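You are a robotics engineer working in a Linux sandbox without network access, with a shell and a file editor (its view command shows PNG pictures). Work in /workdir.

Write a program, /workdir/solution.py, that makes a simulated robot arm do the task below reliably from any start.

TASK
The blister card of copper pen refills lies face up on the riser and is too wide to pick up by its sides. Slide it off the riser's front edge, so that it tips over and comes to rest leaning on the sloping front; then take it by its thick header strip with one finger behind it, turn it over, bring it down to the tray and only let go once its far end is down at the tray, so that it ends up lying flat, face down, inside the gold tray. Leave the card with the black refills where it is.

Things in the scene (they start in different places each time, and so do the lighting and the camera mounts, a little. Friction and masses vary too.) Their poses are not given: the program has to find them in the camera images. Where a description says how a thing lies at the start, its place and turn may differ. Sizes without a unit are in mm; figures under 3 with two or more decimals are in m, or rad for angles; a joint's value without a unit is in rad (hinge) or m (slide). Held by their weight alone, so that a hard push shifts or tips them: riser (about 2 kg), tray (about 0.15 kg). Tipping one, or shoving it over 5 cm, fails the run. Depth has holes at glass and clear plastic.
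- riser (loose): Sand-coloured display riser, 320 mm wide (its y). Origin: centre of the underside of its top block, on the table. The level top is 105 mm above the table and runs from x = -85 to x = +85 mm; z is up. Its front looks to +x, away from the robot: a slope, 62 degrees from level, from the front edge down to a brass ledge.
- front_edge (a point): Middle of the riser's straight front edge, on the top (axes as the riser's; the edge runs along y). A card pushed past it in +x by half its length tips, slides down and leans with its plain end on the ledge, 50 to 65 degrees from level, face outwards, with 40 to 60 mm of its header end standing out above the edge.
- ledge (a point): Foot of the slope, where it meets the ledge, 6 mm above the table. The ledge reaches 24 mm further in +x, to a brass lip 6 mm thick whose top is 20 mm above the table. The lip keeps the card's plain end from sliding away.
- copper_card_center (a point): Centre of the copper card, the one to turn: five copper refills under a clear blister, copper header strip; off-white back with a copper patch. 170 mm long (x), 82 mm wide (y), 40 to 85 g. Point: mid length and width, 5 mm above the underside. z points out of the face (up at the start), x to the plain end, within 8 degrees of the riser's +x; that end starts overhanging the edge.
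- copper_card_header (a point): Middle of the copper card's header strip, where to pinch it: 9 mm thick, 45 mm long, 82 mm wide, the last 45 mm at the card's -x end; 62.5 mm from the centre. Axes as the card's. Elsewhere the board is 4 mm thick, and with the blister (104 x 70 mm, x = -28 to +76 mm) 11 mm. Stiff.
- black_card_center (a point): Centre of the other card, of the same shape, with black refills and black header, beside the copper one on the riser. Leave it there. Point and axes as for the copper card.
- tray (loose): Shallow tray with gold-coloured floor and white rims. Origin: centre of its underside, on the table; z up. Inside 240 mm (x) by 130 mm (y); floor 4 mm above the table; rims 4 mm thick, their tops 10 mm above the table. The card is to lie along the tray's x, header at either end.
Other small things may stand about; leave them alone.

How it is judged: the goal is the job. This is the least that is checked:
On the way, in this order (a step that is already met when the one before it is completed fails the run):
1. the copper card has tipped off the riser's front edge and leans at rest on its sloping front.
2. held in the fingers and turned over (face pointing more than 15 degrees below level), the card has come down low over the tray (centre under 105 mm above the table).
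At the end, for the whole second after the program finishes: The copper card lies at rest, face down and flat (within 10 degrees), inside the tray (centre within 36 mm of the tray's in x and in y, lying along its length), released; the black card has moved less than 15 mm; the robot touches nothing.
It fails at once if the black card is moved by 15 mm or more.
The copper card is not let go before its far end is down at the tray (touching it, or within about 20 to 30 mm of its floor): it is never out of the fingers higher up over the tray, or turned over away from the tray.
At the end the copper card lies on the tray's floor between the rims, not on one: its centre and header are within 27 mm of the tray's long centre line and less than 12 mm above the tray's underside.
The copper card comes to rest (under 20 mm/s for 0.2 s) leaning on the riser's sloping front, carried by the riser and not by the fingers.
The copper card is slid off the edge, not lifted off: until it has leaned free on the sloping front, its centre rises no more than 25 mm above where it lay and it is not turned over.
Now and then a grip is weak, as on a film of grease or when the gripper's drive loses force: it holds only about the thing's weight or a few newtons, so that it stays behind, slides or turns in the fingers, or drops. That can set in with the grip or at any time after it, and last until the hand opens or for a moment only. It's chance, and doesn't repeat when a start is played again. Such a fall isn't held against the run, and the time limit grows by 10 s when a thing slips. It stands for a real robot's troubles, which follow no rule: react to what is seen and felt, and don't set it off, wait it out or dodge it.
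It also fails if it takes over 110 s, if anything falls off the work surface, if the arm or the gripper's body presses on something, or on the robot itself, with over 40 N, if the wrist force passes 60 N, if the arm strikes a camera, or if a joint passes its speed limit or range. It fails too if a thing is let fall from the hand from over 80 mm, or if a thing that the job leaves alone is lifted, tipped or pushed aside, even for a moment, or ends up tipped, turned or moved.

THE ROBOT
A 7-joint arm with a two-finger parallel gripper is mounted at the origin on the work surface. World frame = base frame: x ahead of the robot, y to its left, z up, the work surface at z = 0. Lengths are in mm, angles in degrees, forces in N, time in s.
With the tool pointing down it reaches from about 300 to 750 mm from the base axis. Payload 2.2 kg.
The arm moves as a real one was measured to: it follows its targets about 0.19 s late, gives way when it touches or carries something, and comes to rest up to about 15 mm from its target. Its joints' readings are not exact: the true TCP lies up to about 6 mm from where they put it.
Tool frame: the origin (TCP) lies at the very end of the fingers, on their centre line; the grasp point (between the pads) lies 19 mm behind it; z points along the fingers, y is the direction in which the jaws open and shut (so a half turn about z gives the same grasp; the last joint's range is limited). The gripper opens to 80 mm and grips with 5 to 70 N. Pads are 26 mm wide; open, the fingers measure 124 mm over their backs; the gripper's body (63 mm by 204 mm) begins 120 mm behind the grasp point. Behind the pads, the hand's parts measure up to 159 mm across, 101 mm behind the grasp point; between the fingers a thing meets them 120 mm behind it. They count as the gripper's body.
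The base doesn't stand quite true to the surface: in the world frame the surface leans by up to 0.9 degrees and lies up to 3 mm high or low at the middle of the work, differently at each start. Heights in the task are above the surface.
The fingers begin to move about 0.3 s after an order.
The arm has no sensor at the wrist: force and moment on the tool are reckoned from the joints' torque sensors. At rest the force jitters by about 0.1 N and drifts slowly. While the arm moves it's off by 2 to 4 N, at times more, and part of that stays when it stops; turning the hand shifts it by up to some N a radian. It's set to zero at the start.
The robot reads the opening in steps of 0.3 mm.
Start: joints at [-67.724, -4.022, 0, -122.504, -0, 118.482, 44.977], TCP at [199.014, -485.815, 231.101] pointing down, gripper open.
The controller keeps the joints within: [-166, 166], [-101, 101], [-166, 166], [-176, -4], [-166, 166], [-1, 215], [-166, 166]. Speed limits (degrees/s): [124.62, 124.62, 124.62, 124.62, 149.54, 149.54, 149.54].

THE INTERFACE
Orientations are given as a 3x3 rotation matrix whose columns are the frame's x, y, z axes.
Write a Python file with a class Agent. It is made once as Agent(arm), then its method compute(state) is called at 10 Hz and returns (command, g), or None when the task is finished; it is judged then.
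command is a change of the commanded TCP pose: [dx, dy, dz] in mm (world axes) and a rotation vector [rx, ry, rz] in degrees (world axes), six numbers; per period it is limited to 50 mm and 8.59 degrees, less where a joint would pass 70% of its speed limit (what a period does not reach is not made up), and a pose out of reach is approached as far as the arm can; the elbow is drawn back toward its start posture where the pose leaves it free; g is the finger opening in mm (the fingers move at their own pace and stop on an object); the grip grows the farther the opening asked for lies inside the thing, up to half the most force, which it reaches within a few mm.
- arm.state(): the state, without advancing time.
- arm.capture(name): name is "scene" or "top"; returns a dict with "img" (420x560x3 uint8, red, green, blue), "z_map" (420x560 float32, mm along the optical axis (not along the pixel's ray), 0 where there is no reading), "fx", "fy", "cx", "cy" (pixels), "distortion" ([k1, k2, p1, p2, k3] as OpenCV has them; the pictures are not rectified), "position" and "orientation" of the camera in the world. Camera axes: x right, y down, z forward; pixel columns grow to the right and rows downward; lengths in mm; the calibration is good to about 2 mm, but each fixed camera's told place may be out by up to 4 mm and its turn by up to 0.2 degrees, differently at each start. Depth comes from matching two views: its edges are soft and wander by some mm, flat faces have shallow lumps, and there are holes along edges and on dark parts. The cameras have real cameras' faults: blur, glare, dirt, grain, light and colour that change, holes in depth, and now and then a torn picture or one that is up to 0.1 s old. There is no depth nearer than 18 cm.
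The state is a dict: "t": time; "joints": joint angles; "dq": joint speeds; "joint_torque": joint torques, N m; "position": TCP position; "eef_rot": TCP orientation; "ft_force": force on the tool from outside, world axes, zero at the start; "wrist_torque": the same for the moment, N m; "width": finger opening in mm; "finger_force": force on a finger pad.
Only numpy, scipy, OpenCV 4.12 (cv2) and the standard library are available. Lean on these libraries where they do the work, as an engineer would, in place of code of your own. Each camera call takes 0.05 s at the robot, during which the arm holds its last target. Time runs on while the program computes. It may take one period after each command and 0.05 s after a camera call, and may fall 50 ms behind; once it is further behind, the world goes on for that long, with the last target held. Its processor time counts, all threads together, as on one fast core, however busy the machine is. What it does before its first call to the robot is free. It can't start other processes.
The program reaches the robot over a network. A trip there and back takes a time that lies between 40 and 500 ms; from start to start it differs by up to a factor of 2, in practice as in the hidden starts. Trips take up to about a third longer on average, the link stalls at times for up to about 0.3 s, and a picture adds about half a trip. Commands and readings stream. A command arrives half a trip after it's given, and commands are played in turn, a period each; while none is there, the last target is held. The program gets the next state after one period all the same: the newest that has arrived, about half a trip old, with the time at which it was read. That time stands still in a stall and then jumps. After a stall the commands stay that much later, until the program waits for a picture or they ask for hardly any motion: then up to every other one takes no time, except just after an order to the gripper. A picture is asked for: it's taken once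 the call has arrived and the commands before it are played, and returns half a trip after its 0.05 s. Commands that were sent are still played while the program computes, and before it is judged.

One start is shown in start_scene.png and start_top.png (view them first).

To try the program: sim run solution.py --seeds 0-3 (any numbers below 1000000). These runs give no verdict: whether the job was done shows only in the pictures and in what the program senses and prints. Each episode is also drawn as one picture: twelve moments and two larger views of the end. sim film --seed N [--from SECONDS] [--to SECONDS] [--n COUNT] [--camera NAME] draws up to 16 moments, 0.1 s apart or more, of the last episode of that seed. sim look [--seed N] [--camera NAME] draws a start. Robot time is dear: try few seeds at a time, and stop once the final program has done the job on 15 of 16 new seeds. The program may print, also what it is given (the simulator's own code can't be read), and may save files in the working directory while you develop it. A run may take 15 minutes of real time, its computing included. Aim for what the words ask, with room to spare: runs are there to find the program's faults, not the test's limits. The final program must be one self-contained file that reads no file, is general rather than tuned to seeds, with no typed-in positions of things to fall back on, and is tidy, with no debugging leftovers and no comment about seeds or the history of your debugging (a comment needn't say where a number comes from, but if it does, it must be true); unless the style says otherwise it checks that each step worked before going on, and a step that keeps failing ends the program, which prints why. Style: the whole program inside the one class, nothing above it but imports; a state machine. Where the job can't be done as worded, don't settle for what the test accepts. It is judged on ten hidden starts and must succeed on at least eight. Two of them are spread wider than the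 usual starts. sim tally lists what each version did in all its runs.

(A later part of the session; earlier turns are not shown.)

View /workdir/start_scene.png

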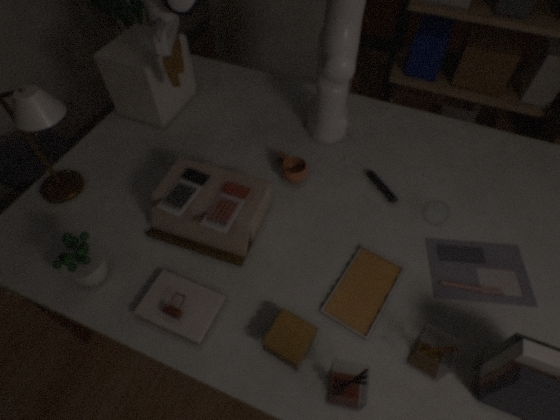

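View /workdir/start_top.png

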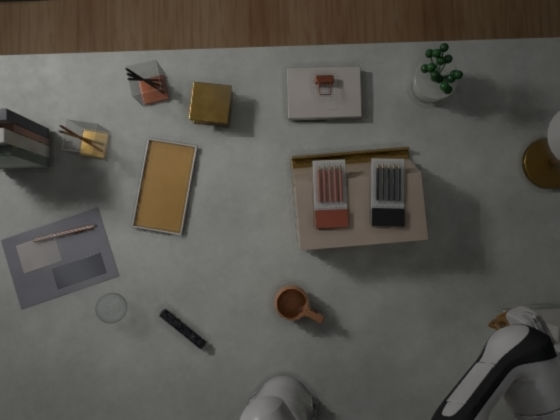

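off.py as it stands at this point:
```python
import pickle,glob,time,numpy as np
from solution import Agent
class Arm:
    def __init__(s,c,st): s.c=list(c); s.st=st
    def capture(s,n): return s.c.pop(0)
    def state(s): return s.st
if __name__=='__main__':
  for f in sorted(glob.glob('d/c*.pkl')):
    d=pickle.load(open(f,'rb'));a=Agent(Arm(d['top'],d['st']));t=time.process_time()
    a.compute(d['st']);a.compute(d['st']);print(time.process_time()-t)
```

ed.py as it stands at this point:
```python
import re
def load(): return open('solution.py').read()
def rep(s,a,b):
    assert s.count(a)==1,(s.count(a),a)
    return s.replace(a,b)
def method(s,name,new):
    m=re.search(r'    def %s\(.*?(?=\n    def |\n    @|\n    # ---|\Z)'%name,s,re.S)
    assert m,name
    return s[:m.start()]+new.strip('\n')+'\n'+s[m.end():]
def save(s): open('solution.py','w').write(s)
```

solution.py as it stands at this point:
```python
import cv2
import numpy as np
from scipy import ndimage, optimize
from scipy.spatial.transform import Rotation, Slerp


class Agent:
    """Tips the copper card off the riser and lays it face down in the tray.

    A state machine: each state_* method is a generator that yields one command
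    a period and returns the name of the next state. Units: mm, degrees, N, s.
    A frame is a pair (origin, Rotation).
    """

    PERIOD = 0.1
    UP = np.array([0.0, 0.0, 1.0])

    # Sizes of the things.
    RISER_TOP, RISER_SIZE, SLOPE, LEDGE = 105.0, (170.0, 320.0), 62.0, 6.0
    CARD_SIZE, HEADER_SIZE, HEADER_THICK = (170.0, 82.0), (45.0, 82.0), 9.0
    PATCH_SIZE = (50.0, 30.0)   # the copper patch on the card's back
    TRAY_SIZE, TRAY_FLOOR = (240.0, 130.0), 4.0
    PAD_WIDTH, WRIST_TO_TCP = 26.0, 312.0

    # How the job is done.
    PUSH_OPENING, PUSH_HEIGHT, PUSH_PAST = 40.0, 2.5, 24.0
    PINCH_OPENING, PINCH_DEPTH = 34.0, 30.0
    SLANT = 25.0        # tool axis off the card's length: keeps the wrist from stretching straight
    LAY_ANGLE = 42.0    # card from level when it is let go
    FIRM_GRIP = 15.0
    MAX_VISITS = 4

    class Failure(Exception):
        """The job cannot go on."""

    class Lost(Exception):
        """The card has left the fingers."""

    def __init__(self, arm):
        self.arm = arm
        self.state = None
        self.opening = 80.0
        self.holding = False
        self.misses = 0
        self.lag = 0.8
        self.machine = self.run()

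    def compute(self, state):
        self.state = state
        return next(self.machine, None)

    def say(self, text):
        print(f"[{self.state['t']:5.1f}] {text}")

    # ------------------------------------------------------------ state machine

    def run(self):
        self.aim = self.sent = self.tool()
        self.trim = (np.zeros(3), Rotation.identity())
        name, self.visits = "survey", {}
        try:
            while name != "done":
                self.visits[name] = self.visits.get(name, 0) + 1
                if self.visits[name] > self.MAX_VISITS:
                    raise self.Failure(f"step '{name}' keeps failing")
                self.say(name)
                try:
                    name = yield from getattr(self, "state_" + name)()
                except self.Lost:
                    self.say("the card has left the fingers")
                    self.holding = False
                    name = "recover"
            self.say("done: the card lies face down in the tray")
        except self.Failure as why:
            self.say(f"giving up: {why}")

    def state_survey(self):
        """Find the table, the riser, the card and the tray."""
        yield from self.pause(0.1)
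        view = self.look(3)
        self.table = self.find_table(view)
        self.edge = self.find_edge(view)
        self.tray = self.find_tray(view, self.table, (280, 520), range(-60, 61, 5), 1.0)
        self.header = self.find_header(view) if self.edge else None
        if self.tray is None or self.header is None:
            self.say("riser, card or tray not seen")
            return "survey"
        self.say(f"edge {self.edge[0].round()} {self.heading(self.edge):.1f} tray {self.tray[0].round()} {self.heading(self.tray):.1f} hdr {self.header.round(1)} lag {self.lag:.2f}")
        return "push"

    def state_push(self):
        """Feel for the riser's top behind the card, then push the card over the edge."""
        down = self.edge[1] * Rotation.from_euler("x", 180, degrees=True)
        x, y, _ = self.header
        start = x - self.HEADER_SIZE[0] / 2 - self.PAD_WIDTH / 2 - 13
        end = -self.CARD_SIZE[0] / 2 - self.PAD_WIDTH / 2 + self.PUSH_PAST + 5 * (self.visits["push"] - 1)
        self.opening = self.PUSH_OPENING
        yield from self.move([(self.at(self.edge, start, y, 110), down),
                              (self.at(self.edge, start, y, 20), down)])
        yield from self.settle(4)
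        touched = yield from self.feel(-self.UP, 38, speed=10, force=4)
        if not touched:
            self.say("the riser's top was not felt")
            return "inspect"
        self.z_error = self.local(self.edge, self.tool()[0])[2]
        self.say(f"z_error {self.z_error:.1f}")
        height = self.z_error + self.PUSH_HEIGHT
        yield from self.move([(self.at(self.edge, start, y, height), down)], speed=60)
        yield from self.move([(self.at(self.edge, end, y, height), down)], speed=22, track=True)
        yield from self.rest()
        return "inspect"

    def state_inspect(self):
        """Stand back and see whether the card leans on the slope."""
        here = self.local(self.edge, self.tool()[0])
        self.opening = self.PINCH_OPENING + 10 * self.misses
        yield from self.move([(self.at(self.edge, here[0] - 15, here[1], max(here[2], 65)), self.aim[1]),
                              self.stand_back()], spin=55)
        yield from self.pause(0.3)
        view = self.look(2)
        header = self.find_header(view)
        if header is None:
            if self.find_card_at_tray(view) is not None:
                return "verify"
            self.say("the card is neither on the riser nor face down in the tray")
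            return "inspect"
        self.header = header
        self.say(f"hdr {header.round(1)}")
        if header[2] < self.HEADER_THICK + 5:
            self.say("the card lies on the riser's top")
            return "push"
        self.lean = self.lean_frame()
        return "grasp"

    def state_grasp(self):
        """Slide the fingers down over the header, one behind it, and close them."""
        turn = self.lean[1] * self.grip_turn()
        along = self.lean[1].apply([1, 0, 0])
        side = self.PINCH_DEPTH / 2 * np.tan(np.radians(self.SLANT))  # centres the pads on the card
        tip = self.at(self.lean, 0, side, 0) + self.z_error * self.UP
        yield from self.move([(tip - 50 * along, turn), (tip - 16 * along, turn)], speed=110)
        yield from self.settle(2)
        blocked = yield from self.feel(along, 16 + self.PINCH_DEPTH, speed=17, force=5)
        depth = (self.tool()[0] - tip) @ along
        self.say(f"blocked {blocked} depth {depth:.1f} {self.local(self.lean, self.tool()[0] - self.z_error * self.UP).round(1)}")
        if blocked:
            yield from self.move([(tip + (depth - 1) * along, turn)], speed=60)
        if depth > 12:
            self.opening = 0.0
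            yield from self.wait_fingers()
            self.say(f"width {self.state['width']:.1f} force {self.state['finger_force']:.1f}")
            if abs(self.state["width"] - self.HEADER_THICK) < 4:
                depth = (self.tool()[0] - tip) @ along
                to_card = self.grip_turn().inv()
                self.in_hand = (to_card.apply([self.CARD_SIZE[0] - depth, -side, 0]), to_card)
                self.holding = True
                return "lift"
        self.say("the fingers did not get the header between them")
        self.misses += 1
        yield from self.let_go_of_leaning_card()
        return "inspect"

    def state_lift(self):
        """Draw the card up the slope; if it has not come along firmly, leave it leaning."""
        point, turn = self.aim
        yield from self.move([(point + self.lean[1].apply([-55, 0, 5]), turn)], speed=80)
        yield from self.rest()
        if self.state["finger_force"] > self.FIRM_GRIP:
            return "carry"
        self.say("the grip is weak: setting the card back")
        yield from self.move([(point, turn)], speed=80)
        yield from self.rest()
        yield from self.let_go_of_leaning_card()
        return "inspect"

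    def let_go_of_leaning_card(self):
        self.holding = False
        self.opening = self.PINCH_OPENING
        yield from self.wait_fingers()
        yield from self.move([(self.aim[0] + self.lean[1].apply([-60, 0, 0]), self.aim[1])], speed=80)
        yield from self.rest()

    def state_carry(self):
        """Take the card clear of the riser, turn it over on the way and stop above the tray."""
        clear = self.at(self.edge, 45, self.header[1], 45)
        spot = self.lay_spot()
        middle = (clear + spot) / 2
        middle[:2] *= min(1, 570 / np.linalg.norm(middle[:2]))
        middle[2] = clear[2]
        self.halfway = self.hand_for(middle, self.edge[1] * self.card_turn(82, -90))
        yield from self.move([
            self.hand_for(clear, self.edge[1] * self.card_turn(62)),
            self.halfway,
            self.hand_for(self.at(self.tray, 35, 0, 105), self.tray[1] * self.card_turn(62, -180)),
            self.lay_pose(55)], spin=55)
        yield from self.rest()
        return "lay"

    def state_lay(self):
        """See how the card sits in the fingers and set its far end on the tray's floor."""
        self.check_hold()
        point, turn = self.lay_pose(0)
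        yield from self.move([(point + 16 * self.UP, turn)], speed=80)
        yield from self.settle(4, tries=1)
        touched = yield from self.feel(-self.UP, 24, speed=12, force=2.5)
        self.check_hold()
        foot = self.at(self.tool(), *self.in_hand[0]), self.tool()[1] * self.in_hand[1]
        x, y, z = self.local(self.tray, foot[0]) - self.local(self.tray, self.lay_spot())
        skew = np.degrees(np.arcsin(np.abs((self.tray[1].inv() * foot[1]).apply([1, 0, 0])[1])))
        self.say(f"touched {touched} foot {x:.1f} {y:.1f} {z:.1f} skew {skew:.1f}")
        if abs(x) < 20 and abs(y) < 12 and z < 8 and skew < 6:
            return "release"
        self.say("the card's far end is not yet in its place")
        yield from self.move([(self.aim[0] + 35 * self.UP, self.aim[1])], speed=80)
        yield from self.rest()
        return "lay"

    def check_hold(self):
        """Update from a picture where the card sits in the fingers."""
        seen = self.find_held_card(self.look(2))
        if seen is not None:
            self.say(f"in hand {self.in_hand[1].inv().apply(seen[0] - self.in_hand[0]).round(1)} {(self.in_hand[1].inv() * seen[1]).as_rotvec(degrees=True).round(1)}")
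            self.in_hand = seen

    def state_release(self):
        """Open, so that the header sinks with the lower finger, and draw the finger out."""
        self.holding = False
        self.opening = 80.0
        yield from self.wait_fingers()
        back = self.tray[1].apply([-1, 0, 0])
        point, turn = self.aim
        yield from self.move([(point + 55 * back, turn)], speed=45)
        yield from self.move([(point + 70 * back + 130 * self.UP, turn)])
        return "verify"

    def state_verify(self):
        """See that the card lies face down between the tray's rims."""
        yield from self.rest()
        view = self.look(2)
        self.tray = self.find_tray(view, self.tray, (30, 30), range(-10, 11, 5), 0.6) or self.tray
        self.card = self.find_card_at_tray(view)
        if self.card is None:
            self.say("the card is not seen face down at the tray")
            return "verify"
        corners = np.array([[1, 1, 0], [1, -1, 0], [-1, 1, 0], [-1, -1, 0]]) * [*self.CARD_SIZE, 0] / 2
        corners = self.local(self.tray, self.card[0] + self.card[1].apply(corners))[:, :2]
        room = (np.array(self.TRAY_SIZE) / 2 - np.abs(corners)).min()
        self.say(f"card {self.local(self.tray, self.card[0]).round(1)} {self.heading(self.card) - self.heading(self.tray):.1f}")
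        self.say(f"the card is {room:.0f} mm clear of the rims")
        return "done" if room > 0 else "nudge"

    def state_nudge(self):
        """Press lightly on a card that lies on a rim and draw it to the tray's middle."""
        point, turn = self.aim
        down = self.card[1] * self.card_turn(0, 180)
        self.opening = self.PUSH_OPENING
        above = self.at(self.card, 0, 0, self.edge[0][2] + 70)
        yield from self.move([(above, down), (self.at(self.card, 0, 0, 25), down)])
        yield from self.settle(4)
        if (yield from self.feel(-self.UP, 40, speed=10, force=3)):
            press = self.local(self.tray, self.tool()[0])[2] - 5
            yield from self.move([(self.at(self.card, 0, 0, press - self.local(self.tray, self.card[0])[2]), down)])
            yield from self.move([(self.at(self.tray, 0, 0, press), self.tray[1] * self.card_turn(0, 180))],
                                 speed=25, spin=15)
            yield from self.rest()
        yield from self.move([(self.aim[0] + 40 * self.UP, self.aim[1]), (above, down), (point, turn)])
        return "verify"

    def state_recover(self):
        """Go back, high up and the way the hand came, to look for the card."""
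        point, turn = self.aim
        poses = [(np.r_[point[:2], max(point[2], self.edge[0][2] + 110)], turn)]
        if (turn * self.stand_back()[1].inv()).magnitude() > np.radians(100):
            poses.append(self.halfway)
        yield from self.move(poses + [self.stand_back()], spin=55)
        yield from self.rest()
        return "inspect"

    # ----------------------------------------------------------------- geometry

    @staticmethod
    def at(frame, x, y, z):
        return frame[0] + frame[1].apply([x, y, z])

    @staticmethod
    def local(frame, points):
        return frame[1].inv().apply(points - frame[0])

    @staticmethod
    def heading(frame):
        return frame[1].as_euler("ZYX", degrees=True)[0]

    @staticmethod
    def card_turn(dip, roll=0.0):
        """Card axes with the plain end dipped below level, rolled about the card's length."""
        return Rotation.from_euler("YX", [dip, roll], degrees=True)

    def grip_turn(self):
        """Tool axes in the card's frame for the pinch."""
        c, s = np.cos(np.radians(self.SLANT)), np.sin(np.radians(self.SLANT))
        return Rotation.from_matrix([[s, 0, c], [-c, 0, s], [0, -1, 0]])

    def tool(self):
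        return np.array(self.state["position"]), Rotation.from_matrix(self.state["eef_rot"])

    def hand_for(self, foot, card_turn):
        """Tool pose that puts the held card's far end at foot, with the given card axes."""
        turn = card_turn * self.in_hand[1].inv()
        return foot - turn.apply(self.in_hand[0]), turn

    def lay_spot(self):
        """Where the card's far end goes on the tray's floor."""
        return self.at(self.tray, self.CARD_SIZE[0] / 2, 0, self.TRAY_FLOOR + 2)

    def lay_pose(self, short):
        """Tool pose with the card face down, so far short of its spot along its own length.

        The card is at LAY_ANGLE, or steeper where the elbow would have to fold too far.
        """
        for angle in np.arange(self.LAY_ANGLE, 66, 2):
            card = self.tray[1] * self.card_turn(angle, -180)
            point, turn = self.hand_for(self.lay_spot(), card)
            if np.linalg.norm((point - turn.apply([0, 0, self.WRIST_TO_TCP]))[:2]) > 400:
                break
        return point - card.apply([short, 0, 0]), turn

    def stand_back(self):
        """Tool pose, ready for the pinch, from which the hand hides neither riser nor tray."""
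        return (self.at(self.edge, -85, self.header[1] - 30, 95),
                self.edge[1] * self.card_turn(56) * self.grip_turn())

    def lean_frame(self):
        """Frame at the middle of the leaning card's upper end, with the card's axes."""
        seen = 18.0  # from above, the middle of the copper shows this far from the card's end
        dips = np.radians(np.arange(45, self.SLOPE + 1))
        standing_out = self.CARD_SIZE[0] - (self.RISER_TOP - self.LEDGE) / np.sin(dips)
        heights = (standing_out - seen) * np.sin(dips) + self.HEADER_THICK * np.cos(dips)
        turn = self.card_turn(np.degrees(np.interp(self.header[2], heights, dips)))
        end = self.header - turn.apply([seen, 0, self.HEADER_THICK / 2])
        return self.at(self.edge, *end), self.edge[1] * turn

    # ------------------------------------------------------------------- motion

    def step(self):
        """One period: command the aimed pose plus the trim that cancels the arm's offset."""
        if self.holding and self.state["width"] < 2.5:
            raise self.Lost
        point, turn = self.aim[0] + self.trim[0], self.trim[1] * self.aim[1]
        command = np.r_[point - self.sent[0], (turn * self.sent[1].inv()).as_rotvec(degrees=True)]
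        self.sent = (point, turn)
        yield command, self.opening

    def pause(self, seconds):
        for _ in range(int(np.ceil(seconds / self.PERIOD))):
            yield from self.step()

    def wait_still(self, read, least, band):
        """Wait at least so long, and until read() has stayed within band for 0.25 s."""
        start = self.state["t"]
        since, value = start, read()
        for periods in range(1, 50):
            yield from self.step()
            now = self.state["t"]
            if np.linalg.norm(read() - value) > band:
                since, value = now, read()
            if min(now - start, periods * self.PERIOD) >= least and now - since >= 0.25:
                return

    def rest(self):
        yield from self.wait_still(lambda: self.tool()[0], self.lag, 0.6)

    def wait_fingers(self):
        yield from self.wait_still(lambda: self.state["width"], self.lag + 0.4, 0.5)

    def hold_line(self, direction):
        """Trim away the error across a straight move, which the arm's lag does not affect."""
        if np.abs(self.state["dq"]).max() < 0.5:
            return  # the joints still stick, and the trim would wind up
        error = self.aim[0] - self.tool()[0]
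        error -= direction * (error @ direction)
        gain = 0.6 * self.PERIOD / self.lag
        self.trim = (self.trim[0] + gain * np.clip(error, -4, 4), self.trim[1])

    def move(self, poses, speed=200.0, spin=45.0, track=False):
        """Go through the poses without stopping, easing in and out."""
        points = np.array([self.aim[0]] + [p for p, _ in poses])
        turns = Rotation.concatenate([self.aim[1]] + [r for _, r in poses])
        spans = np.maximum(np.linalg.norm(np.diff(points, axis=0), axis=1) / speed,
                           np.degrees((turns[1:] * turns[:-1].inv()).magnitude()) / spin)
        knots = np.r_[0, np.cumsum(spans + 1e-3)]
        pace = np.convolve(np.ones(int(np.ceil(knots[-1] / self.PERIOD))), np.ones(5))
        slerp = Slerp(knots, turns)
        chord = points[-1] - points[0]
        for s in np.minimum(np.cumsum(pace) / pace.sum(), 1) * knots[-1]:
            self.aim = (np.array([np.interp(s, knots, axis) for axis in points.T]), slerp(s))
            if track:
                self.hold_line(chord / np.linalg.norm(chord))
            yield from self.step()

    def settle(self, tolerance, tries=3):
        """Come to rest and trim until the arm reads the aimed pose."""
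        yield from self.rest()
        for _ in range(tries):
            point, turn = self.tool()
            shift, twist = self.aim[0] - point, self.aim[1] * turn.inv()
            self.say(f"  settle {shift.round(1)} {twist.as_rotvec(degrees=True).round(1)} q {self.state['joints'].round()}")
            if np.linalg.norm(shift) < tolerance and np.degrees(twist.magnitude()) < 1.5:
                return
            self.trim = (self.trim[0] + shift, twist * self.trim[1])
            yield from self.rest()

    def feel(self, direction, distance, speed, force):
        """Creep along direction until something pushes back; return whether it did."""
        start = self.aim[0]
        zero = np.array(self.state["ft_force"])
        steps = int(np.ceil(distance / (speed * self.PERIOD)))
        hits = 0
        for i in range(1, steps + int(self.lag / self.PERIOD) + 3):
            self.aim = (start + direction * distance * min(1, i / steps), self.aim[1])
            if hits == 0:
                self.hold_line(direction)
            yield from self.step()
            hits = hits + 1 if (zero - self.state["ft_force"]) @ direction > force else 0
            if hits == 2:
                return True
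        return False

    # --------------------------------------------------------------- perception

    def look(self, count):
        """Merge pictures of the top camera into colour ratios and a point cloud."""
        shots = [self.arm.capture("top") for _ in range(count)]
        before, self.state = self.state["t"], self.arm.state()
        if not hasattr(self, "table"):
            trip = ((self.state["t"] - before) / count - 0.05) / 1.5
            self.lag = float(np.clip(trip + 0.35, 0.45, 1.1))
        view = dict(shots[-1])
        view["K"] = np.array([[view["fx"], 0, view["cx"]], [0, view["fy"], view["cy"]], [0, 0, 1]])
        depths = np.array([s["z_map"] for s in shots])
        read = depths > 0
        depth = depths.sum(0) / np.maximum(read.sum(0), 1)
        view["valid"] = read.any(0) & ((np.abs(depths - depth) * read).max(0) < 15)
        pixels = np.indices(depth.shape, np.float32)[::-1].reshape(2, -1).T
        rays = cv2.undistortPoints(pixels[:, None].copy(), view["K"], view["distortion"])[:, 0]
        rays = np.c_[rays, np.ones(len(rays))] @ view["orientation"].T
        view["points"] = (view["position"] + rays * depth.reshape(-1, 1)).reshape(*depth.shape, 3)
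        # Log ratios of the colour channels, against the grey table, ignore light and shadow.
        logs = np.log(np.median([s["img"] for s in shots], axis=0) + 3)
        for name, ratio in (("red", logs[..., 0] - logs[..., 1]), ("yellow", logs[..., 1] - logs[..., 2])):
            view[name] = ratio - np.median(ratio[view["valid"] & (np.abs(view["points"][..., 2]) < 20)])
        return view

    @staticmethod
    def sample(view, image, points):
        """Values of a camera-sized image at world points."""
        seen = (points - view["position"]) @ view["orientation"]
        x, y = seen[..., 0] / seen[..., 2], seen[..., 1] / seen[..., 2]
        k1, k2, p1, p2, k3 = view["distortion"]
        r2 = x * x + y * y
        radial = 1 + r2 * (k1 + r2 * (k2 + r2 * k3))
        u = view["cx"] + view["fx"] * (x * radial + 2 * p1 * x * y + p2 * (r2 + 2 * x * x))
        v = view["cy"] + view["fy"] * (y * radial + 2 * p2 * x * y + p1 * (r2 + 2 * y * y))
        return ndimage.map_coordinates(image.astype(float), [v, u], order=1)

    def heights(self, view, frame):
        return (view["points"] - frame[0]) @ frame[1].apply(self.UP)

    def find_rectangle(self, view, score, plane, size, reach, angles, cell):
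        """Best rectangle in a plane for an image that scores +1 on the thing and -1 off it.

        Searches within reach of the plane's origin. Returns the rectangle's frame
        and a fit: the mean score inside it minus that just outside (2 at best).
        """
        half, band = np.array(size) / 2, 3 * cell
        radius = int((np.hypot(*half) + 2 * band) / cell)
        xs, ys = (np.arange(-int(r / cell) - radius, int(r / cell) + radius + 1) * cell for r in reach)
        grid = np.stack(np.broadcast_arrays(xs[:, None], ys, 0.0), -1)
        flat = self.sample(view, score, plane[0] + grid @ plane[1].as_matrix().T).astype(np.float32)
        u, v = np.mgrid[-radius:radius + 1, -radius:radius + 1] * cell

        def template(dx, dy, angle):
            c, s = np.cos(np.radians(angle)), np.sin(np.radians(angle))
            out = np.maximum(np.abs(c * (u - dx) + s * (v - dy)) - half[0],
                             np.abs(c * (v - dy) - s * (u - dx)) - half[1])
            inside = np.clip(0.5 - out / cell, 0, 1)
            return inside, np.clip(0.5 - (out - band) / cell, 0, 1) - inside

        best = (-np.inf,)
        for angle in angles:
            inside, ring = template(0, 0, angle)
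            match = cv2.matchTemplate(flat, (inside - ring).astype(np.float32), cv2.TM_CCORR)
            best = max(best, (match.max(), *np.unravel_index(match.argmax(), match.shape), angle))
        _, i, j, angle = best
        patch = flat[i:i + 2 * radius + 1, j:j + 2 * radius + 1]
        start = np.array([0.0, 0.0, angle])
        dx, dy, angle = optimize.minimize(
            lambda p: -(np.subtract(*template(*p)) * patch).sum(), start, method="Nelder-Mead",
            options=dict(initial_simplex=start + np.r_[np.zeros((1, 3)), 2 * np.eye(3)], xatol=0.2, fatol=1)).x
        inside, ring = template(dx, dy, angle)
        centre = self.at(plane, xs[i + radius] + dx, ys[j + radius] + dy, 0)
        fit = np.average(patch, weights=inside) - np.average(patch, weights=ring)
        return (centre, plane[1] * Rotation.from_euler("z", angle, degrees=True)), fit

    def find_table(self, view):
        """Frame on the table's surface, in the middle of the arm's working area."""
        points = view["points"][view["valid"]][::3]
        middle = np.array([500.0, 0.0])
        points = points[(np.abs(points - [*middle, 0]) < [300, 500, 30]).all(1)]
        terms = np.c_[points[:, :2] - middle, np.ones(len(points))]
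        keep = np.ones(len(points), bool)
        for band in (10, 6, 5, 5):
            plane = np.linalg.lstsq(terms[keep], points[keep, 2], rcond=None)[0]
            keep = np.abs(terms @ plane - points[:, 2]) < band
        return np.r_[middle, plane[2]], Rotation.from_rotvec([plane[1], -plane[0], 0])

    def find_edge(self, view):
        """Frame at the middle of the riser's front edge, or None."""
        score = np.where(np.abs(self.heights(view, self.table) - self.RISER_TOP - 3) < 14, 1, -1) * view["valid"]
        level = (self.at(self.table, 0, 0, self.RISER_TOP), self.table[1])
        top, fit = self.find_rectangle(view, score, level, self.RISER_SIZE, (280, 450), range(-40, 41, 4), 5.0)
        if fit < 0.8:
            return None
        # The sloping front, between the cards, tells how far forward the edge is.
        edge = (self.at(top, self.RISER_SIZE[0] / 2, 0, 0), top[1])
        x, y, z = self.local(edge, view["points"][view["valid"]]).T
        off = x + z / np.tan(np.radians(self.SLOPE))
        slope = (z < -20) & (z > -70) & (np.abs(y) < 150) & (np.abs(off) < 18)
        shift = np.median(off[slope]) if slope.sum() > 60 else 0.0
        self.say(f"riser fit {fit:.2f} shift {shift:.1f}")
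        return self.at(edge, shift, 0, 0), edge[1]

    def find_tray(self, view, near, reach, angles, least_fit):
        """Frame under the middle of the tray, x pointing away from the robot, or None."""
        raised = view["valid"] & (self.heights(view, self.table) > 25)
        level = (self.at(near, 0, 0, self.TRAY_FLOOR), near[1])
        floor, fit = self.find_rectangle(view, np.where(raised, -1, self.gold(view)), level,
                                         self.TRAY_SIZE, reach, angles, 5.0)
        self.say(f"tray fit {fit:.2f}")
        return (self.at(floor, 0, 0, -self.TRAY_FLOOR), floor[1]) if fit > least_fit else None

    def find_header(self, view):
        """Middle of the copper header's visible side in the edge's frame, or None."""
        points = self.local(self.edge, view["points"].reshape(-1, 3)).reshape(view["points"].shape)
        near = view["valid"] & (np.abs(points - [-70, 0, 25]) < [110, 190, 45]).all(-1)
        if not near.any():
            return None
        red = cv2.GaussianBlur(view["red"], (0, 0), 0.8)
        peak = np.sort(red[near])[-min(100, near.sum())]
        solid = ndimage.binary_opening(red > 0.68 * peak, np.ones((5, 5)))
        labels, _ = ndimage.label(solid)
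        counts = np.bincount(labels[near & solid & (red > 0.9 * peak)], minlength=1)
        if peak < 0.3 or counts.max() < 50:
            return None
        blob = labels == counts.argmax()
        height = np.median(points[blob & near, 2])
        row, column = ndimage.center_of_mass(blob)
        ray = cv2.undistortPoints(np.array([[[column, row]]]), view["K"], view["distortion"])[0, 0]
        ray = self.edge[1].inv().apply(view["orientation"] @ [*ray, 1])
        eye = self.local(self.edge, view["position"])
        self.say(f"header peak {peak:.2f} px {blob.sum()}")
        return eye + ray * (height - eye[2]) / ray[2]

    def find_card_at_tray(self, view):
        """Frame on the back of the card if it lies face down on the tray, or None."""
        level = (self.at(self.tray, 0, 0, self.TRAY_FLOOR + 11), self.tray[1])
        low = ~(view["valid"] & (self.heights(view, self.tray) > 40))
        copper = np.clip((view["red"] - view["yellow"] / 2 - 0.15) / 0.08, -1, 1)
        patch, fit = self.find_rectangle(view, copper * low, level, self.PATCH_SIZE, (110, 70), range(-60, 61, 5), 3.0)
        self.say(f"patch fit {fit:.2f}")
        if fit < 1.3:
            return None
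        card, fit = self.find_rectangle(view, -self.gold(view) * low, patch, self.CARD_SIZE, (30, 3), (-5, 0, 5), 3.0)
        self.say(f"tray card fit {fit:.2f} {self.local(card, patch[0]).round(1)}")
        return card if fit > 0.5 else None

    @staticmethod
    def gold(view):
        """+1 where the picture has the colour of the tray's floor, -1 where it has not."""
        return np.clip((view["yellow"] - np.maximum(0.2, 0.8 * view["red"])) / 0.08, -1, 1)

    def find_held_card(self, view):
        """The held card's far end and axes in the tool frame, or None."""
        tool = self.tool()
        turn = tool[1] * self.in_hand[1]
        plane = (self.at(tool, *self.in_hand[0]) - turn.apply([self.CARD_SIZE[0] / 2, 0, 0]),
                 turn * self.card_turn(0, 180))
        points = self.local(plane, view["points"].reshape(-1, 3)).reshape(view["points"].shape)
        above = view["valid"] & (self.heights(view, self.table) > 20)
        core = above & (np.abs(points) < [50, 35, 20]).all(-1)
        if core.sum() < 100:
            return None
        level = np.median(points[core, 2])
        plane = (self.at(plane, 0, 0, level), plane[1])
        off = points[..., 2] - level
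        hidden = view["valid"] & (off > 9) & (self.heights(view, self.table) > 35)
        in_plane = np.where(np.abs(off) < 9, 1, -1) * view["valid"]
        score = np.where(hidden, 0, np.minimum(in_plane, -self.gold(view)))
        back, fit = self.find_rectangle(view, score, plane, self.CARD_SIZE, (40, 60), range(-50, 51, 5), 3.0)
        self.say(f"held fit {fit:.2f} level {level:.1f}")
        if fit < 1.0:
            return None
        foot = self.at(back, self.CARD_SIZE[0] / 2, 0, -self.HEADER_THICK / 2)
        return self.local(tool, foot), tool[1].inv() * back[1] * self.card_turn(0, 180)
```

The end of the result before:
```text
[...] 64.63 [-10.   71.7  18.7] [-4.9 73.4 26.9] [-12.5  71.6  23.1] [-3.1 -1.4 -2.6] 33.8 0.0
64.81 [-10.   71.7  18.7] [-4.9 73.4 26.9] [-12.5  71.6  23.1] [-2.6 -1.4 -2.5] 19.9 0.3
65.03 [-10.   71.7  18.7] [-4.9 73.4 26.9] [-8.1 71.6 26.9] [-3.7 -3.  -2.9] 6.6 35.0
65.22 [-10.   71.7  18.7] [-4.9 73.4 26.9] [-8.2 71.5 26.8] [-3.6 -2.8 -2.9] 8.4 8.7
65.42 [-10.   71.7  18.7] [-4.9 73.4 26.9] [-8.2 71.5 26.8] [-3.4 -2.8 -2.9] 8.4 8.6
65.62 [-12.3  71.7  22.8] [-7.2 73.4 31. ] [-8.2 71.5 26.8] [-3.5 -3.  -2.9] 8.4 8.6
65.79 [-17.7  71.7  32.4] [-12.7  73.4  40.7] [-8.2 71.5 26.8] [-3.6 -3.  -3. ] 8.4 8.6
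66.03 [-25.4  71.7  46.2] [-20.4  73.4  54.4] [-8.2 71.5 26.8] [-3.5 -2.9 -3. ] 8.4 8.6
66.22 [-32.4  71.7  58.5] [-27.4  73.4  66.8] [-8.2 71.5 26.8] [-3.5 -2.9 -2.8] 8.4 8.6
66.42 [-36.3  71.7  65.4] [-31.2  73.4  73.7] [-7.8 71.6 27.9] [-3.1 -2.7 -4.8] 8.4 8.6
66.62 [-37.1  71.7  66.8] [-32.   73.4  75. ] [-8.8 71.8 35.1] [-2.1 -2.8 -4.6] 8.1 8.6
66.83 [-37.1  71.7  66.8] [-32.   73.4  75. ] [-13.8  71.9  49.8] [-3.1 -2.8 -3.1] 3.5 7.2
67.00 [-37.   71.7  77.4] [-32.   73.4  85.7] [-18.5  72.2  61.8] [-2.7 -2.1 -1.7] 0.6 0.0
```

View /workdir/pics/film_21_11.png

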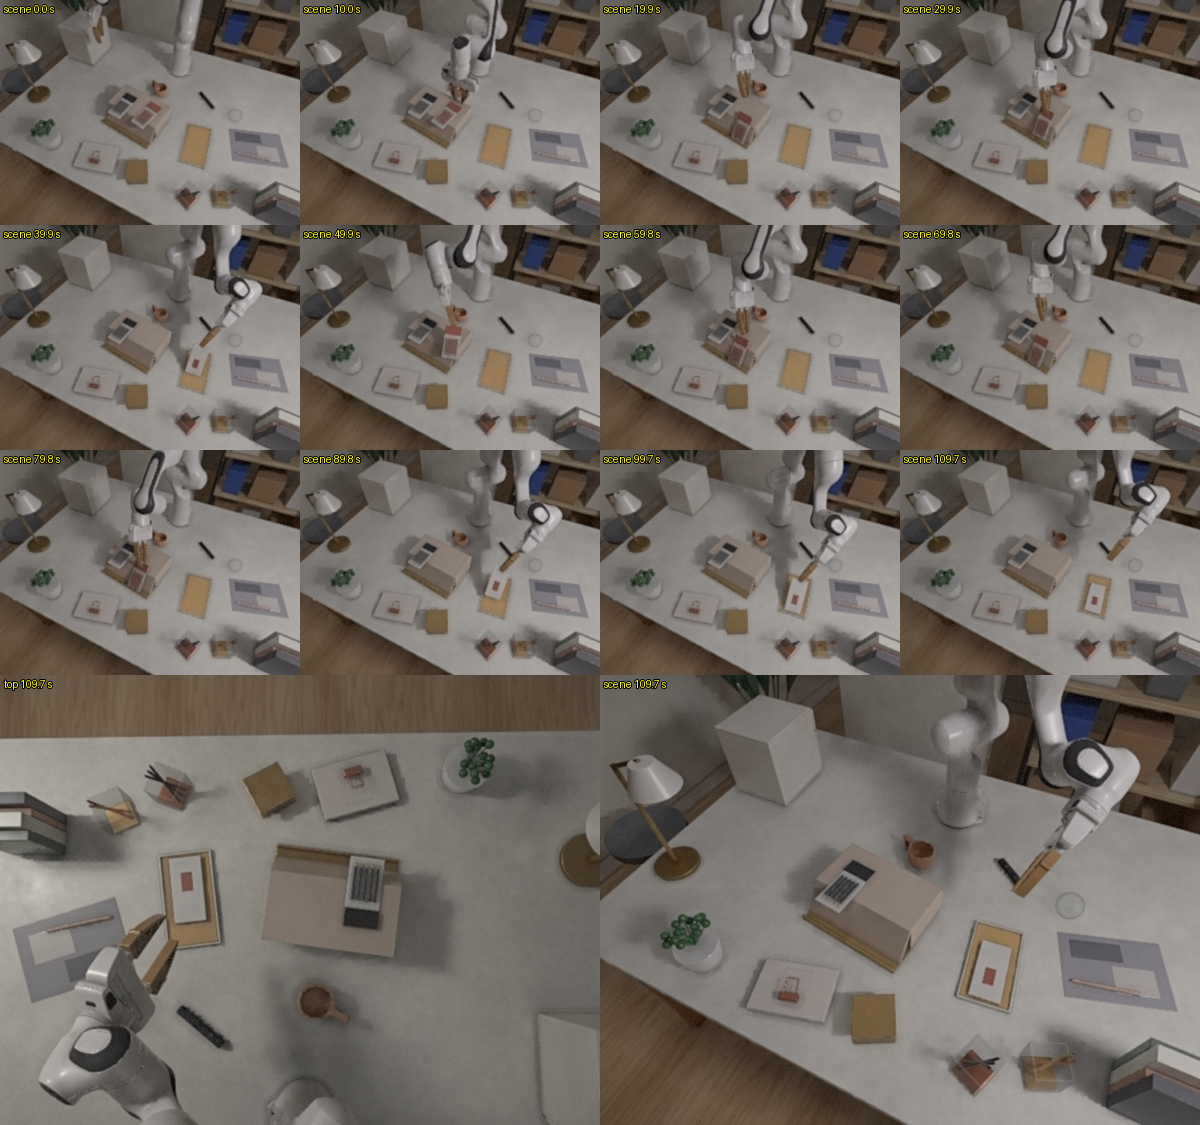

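```bash
cd /workdir; cat > v6.py <<'E'
import pickle,sys,numpy as np,cv2
from off import *
d=pickle.load(open(sys.argv[1],'rb'));C=d['caps'];cols=[]
print([round(c[1]['t']) for c in C])
for k in map(int,sys.argv[2:]):
    a=Agent(Arm([c[2] for c in C[k:k+2]],C[k+1][1]));a.state=C[k][1];a.table,a.edge,a.tray=d['table'],d['edge'],d['tray']
    v=a.look(2);c=v;p=a.tray[0]
    q=(p-c['position'])@c['orientation'];u,w=int(q[0]/q[2]*c['fx']+c['cx']),int(q[1]/q[2]*c['fy']+c['cy']);sl=np.s_[w-60:w+60,u-60:u+60]
    f=lambda x,l,h:cv2.applyColorMap(np.clip((x[sl]-l)*255/(h-l),0,255).astype('uint8'),cv2.COLORMAP_TURBO)
    cols.append(np.hstack([c['img'][sl][...,::-1],f(v['red'],-.1,.6),f(v['yellow'],-.1,.6),f(a.gold(v),-1,1),f(np.where(v['valid'],a.heights(v,a.table),-20),-20,180)]))
cv2.imwrite('pics/f.png',cv2.resize(np.vstack(cols),None,fx=3,fy=3,interpolation=cv2.INTER_NEAREST))
E
python3 v6.py d/r_563_79.pkl 5 13 15 17
```

View /workdir/pics/f.png

```text
[0, 1, 1, 19, 20, 40, 41, 52, 53, 55, 55, 71, 71, 92, 93, 99, 100, 106, 106, 108, 108]
```

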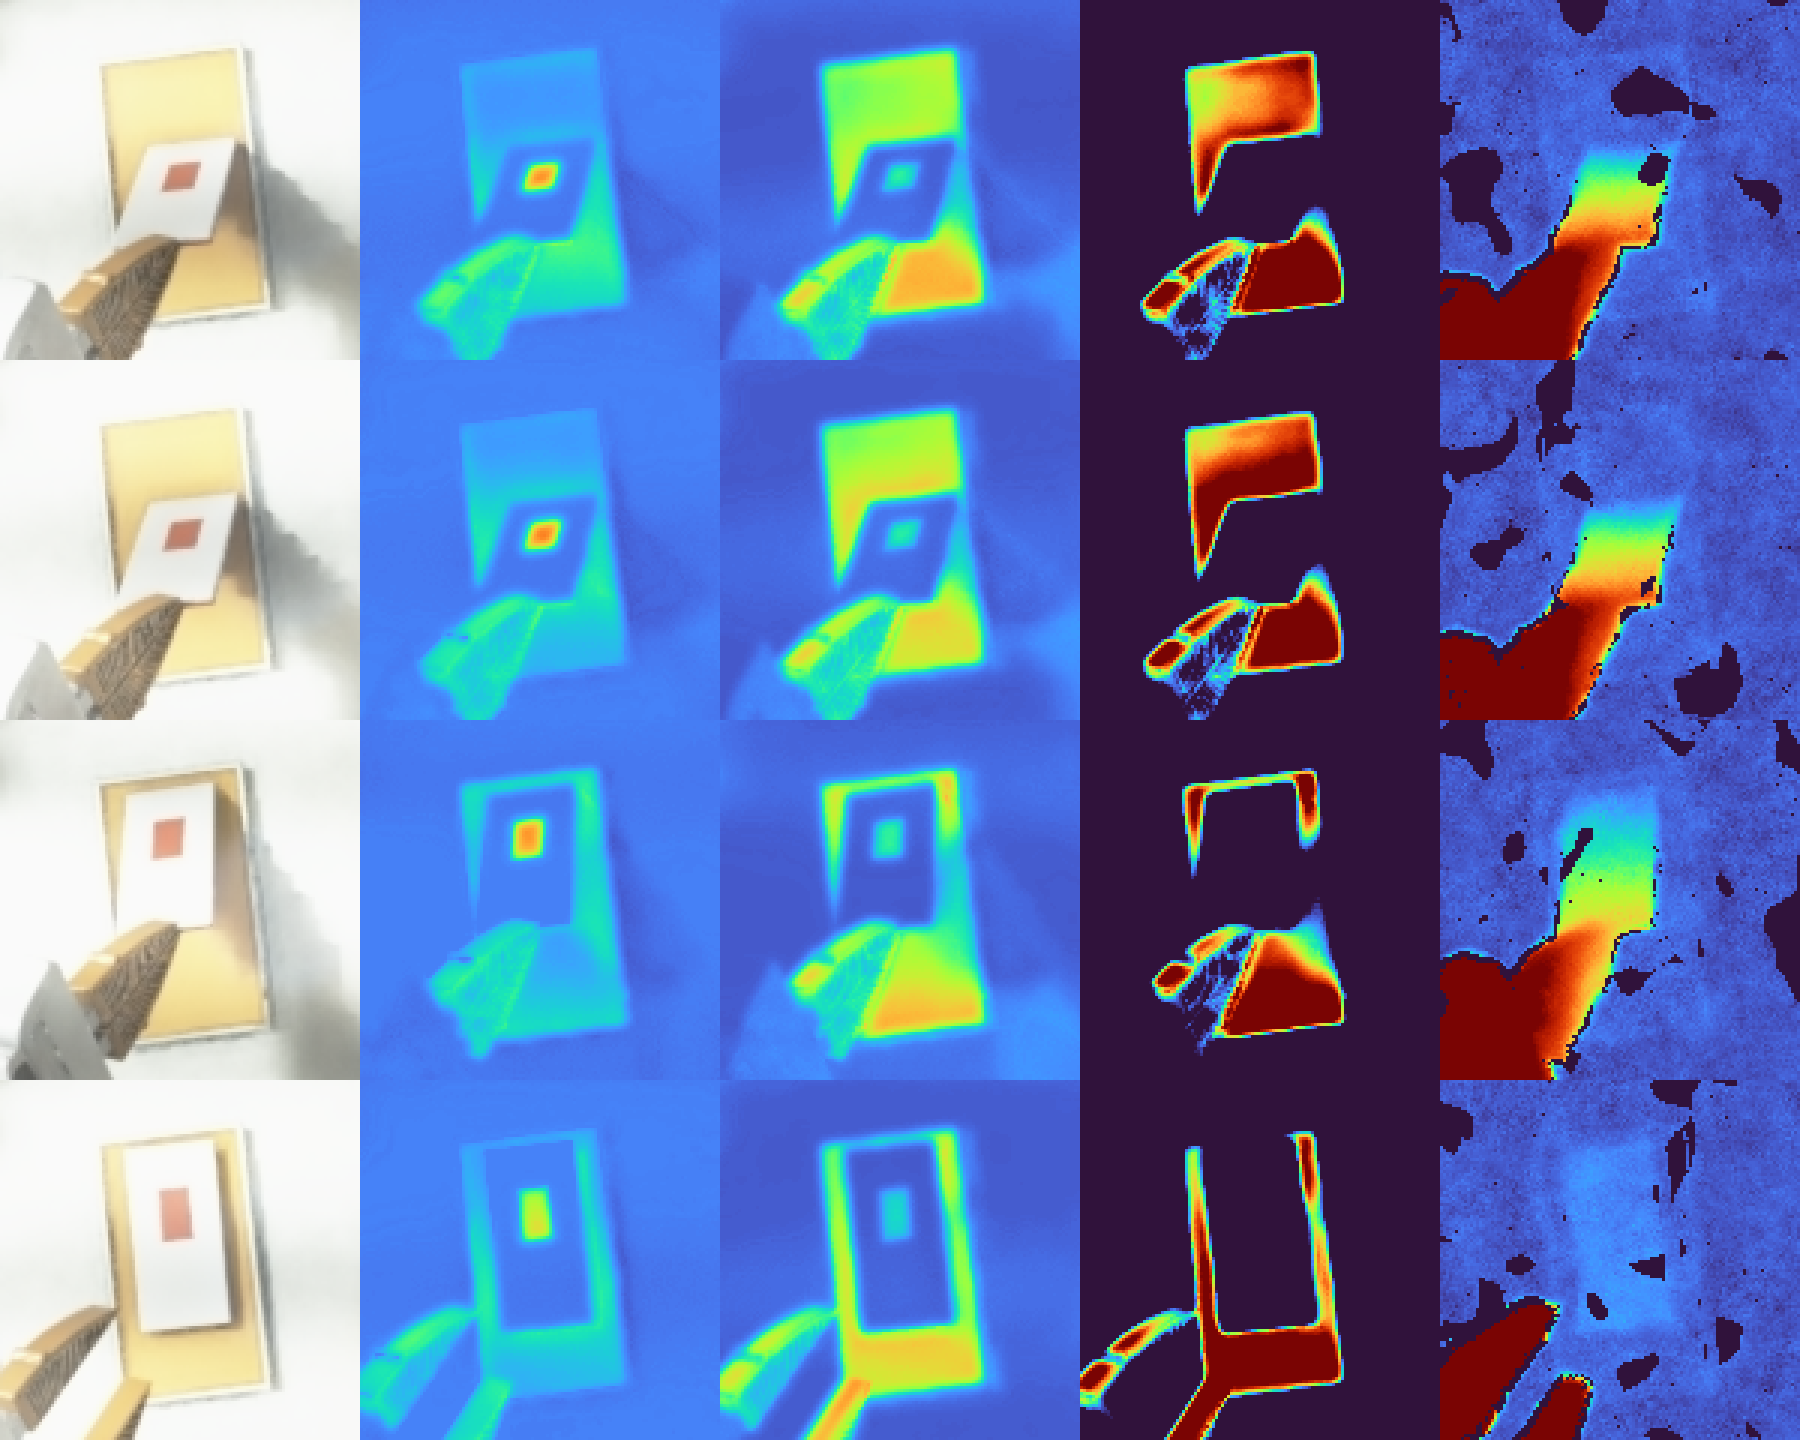

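```bash
cd /workdir; python3 - <<'E'
from ed import *
s=load()
s=rep(s,'self.state["width"] < 2.5:','self.state["width"] < 2.5 and self.state["finger_force"] < 0.3:')
s=rep(s,"FIRM_GRIP = 15.0","FIRM_GRIP = 28.0")
a=s.index("        logs = np.log(");b=s.index("        return view\n")
s=s[:a]+'''        logs = np.log(np.median([s["img"] for s in shots], axis=0) + 3)
        on_table = view["valid"] & (np.abs(view["points"][..., 2]) < 20)
        red, yellow = (ratio - np.median(ratio[on_table]) for ratio in np.moveaxis(-np.diff(logs), -1, 0))
        view["copper"] = cv2.GaussianBlur(red - yellow / 2, (0, 0), 0.8)
        patch = np.minimum(self.stands_out(view["copper"], 0.12), np.clip((red - yellow - 0.06) / 0.03, -1, 1))
        view["patch"] = patch
        view["gold"] = np.minimum(self.stands_out(red + yellow, 0.16), -ndimage.maximum_filter(patch, 3))
'''+s[b:]
s=rep(s,'''    @staticmethod
    def sample(''','''    @staticmethod
    def stands_out(image, least):
        """+1 where an image is above both least and half its nearby peak, -1 below; soft between."""
        level = np.maximum(least, ndimage.maximum_filter(cv2.blur(image, (3, 3)), 11) / 2)
        return np.clip(3 * (image / level - 1), -1, 1)

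    @staticmethod
    def sample(''')
a=s.index("    @staticmethod\n    def gold");b=s.index("    def find_held_card")
s=s[:a]+s[b:]
s=s.replace("self.gold(view)",'view["gold"]')
s=rep(s,'''        copper = np.clip((view["red"] - view["yellow"] / 2 - 0.15) / 0.08, -1, 1)
        patch, fit = self.find_rectangle(view, copper * low, level, self.PATCH_SIZE, (110, 70), range(-60, 61, 5), 3.0)
''','''        patch, fit = self.find_rectangle(view, view["patch"] * low, level, self.PATCH_SIZE,
                                         (110, 70), range(-60, 61, 5), 3.0)
''')
s=rep(s,"if fit < 1.3:","if fit < 1.15:")
s=rep(s,"[-70, 0, 25]) < [110, 190, 45]","[-70, 0, 22]) < [110, 190, 42]")
s=rep(s,'''        red = cv2.GaussianBlur(view["red"], (0, 0), 0.8)
        peak = np.sort(red[near])[-min(100, near.sum())]
        solid = ndimage.binary_opening(red > 0.68 * peak, np.ones((5, 5)))
''','''        copper = view["copper"]
        peak = np.sort(copper[near])[-min(100, near.sum())]
        solid = ndimage.binary_opening(copper > 0.68 * peak, np.ones((5, 5)))
''')
s=rep(s,'''(red > 0.9 * peak)], minlength=1)
        if peak < 0.3 or counts.max() < 50:
            return None
        blob = labels == counts.argmax()
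''','''(copper > 0.9 * peak)], minlength=1)
        blob = labels == counts.argmax()
        if peak < 2 * np.median(copper[near]) or peak < 0.12 or counts.max() < 50 or blob.sum() > 900:
            return None
''')
s=method(s,'find_held_card','''
    def find_held_card(self, view):
        """The far end and axes, in the tool frame, of the card held face down, or None."""
        tool = self.tool()
        flip = self.card_turn(0, 180)
        turn = tool[1] * self.in_hand[1]
        plane = (self.at(tool, *self.in_hand[0]) - turn.apply([self.CARD_SIZE[0] / 2, 0, 0]), turn * flip)
        heights = self.heights(view, self.table)
        # The plane of the card's back: a card held by the fingertips alone droops.
        points = self.local(plane, view["points"][view["valid"] & (heights > 20) & (view["gold"] < 0)])
        x, _, z = points[(np.abs(points - [10, 0, 0]) < [50, 32, 35]).all(1)].T
        if len(x) < 100:
            return None
        level, droop = optimize.least_squares(lambda p: z - p[0] + p[1] * x, [np.median(z), 0],
                                              loss="cauchy", f_scale=2).x
        plane = (self.at(plane, 0, 0, level), plane[1] * self.card_turn(np.degrees(np.arctan(droop))))
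        off = self.heights(view, plane)
        hidden = view["valid"] & (off > 9) & (heights > 35)
        in_plane = np.where(np.abs(off) < 9, 1, -1) * view["valid"]
        score = np.where(hidden, 0, np.minimum(in_plane, -view["gold"]))
        back, fit = self.find_rectangle(view, score, plane, self.CARD_SIZE, (40, 60), range(-50, 51, 5), 3.0)
        self.say(f"held fit {fit:.2f} level {level:.1f} droop {np.degrees(droop):.1f}")
        if fit < 0.9:
            return None
        foot = self.at(back, self.CARD_SIZE[0] / 2, 0, -self.HEADER_THICK / 2)
        return self.local(tool, foot), tool[1].inv() * back[1] * flip
''')
s=rep(s,'''            self.in_hand = seen
''','''            self.in_hand = seen
        return seen is not None
''')
s=rep(s,'''"""Update from a picture where the card sits in the fingers."""''','''"""Update from a picture where the card sits in the fingers; return whether it was seen."""''')
s=rep(s,'''force=2.5)
        self.check_hold()''','''force=2.5)
        seen = self.check_hold()''')
s=rep(s,"if abs(x) < 20 and","if (seen or touched) and abs(x) < 20 and")
s=rep(s,"self.lay_pose(55)","self.lay_pose(62)")
# pinch as its own state
a=s.index("        if depth > 12:");b=s.index("    def let_go_of_leaning_card")
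s=s[:a]+'''        if depth > 12:
            return "pinch"
        self.say("the fingers met something before they were over the header")
        self.misses += 1
        yield from self.let_go_of_leaning_card()
        return "inspect"

    def state_pinch(self):
        """Close on the header; the grip must have its thickness and be firm."""
        self.opening = 0.0
        yield from self.wait_fingers()
        self.say(f"width {self.state['width']:.1f} force {self.state['finger_force']:.1f}")
        if abs(self.state["width"] - self.HEADER_THICK) > 4:
            self.say("the header is not between the pads")
            self.misses += 1
            yield from self.let_go_of_leaning_card()
            return "inspect"
        if self.state["finger_force"] < self.FIRM_GRIP:
            self.say("the grip is weak: taking hold again")
            self.opening = self.PINCH_OPENING
            yield from self.wait_fingers()
            return "pinch"
        depth, side, _ = self.local(self.lean, self.tool()[0] - self.z_error * self.UP)
        to_card = self.grip_turn().inv()
        self.in_hand = (to_card.apply([self.CARD_SIZE[0] - depth, -side, 0]), to_card)
        self.holding = True
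        return "lift"

    def state_lift(self):
        """Draw the card up the slope; if it has not come along firmly, set it back."""
        point, turn = self.aim
        yield from self.move([(point + self.lean[1].apply([-55, 0, 0]), turn)], speed=80)
        yield from self.rest()
        at_tips = self.state["width"] < self.HEADER_THICK - 3.5  # the fingertips give more than the pads
        if self.state["finger_force"] > self.FIRM_GRIP and not at_tips:
            return "carry"
        self.say("the card is not held firmly: setting it back")
        yield from self.move([(point + self.lean[1].apply([-25 if at_tips else -5, 0, 0]), turn)], speed=80)
        yield from self.rest()
        yield from self.let_go_of_leaning_card()
        return "inspect"

'''+s[b:]
s=rep(s,'one behind it, and close them."""','one behind it."""')
s=rep(s,"MAX_VISITS = 4","MAX_VISITS = 5")
s=rep(s,'''        self.halfway = self.hand_for''','''        self.halfway = self.hand_for''')
save(s)
E
cat > t4.py <<'E'
import pickle,sys,glob,numpy as np,re
from off import *
from solution import Agent
def expo(c,g):
    c=dict(c);c['img']=np.clip(c['img']*g,0,255).astype('uint8');return c
for f in sorted(glob.glob('d/r_*.pkl')):
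  d=pickle.load(open(f,'rb'));C=d['caps']
  med=np.median(C[0][2]['img'])
  for g in (1,max(1.1,285/med)):
    o=[];a=Agent(Arm([expo(c[2],g) for c in C],C[0][1]));a.say=o.append;a.state=C[0][1]
    a.compute(a.state);a.compute(a.state);o=o[2:5]
    o[2]=o[2][o[2].find('tray'):-9]
    a.say=o.append
    for k in range(3,len(C),2):
        a.arm.st=C[k+1][1];v=a.look(2);st=a.state
        if st['width']<10 and st['position'][1]>60:
            t=a.grip_turn().inv();a.in_hand=(t.apply([140,-7,0]),t);r=a.find_held_card(v)
            if r: o.append(str(t.inv().apply(r[0]-a.in_hand[0]).round()))
        else:
            h=a.find_header(v);o.append(None if h is None else str(h.round(1)))
            if h is None:
                c=a.find_card_at_tray(v)
    print(f[4:-4],med,' | '.join(re.sub('fit |header |level ','',str(x)) for x in o))
E
python3 t4.py
```

```text
508_194 136.0 tray 1.88 | peak 0.44 px 536 | tray [521. 318.   6.] 20.1 hdr [-93.6 -78.4   9. ] | peak 0.40 px 280 | [-10.8 -69.7  28.1] | held 1.53 -1.7 droop -0.3 | [-3.  2.  6.] | held 1.50 -0.3 droop 1.6 | [0. 2. 7.] | None | patch 1.62 | tray card 1.58 [20.5 -0.4 -0. ]
508_194 136.0 tray 1.81 | peak 0.42 px 529 | tray [521. 319.   6.] 19.9 hdr [-93.6 -78.6   9. ] | peak 0.38 px 263 | [-10.4 -69.1  27.8] | held 1.50 -1.7 droop -0.3 | [-1.  1.  6.] | held 1.21 -0.3 droop 1.6 | [10.  1.  8.] | None | patch 0.53
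526_119 87.0 tray 1.88 | peak 0.47 px 490 | tray [681. 180.   2.] -18.0 hdr [-87.   77.5  10.3] | peak 0.47 px 272 | [-8.5 89.2 24.6] | held 1.46 -2.9 droop 0.2 | [0. 6. 8.] | held 1.51 -2.1 droop -0.9 | [1. 9. 5.] | None | patch 1.56 | tray card 1.64 [20.4  0.7 -0. ]
526_119 87.0 tray 1.86 | peak 0.28 px 527 | tray [681. 180.   2.] -18.3 hdr [-87.   73.7  10.1] | peak 0.52 px 261 | [-7.8 89.5 23.7] | held 1.44 -2.9 droop 0.2 | [0. 6. 8.] | held 1.51 -2.1 droop -0.9 | [1. 9. 5.] | None | patch 1.40 | tray card 1.40 [19.9 -0.6  0. ]
534_260 132.0 tray 1.87 | peak 0.44 px 510 | tray [677. 247.   3.] -4.7 hdr [-113.6   77.     9.1] | peak 0.41 px 269 | [-12.   88.4  25.9] | held 1.47 -1.1 droop -1.1 | [-2.  4.  4.] | held 1.35 -1.1 droop -1.2 | [1. 5. 4.] | None | patch 1.59 | tray card 1.46 [21.4  1.1 -0. ]
Traceback (most recent call last):
  File "/workdir/t4.py", line 22, in <module>
    c=a.find_card_at_tray(v)
  File "/workdir/solution.py", line 590, in find_card_at_tray
    level = (self.at(self.tray, 0, 0, self.TRAY_FLOOR + 11), self.tray[1])
             ~~~~~~~^^^^^^^^^^^^^^^^^^^^^^^^^^^^^^^^^^^^^^^
  File "/workdir/solution.py", line 298, in at
    return frame[0] + frame[1].apply([x, y, z])
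           ~~~~~^^^
TypeError: 'NoneType' object is not subscriptable
```

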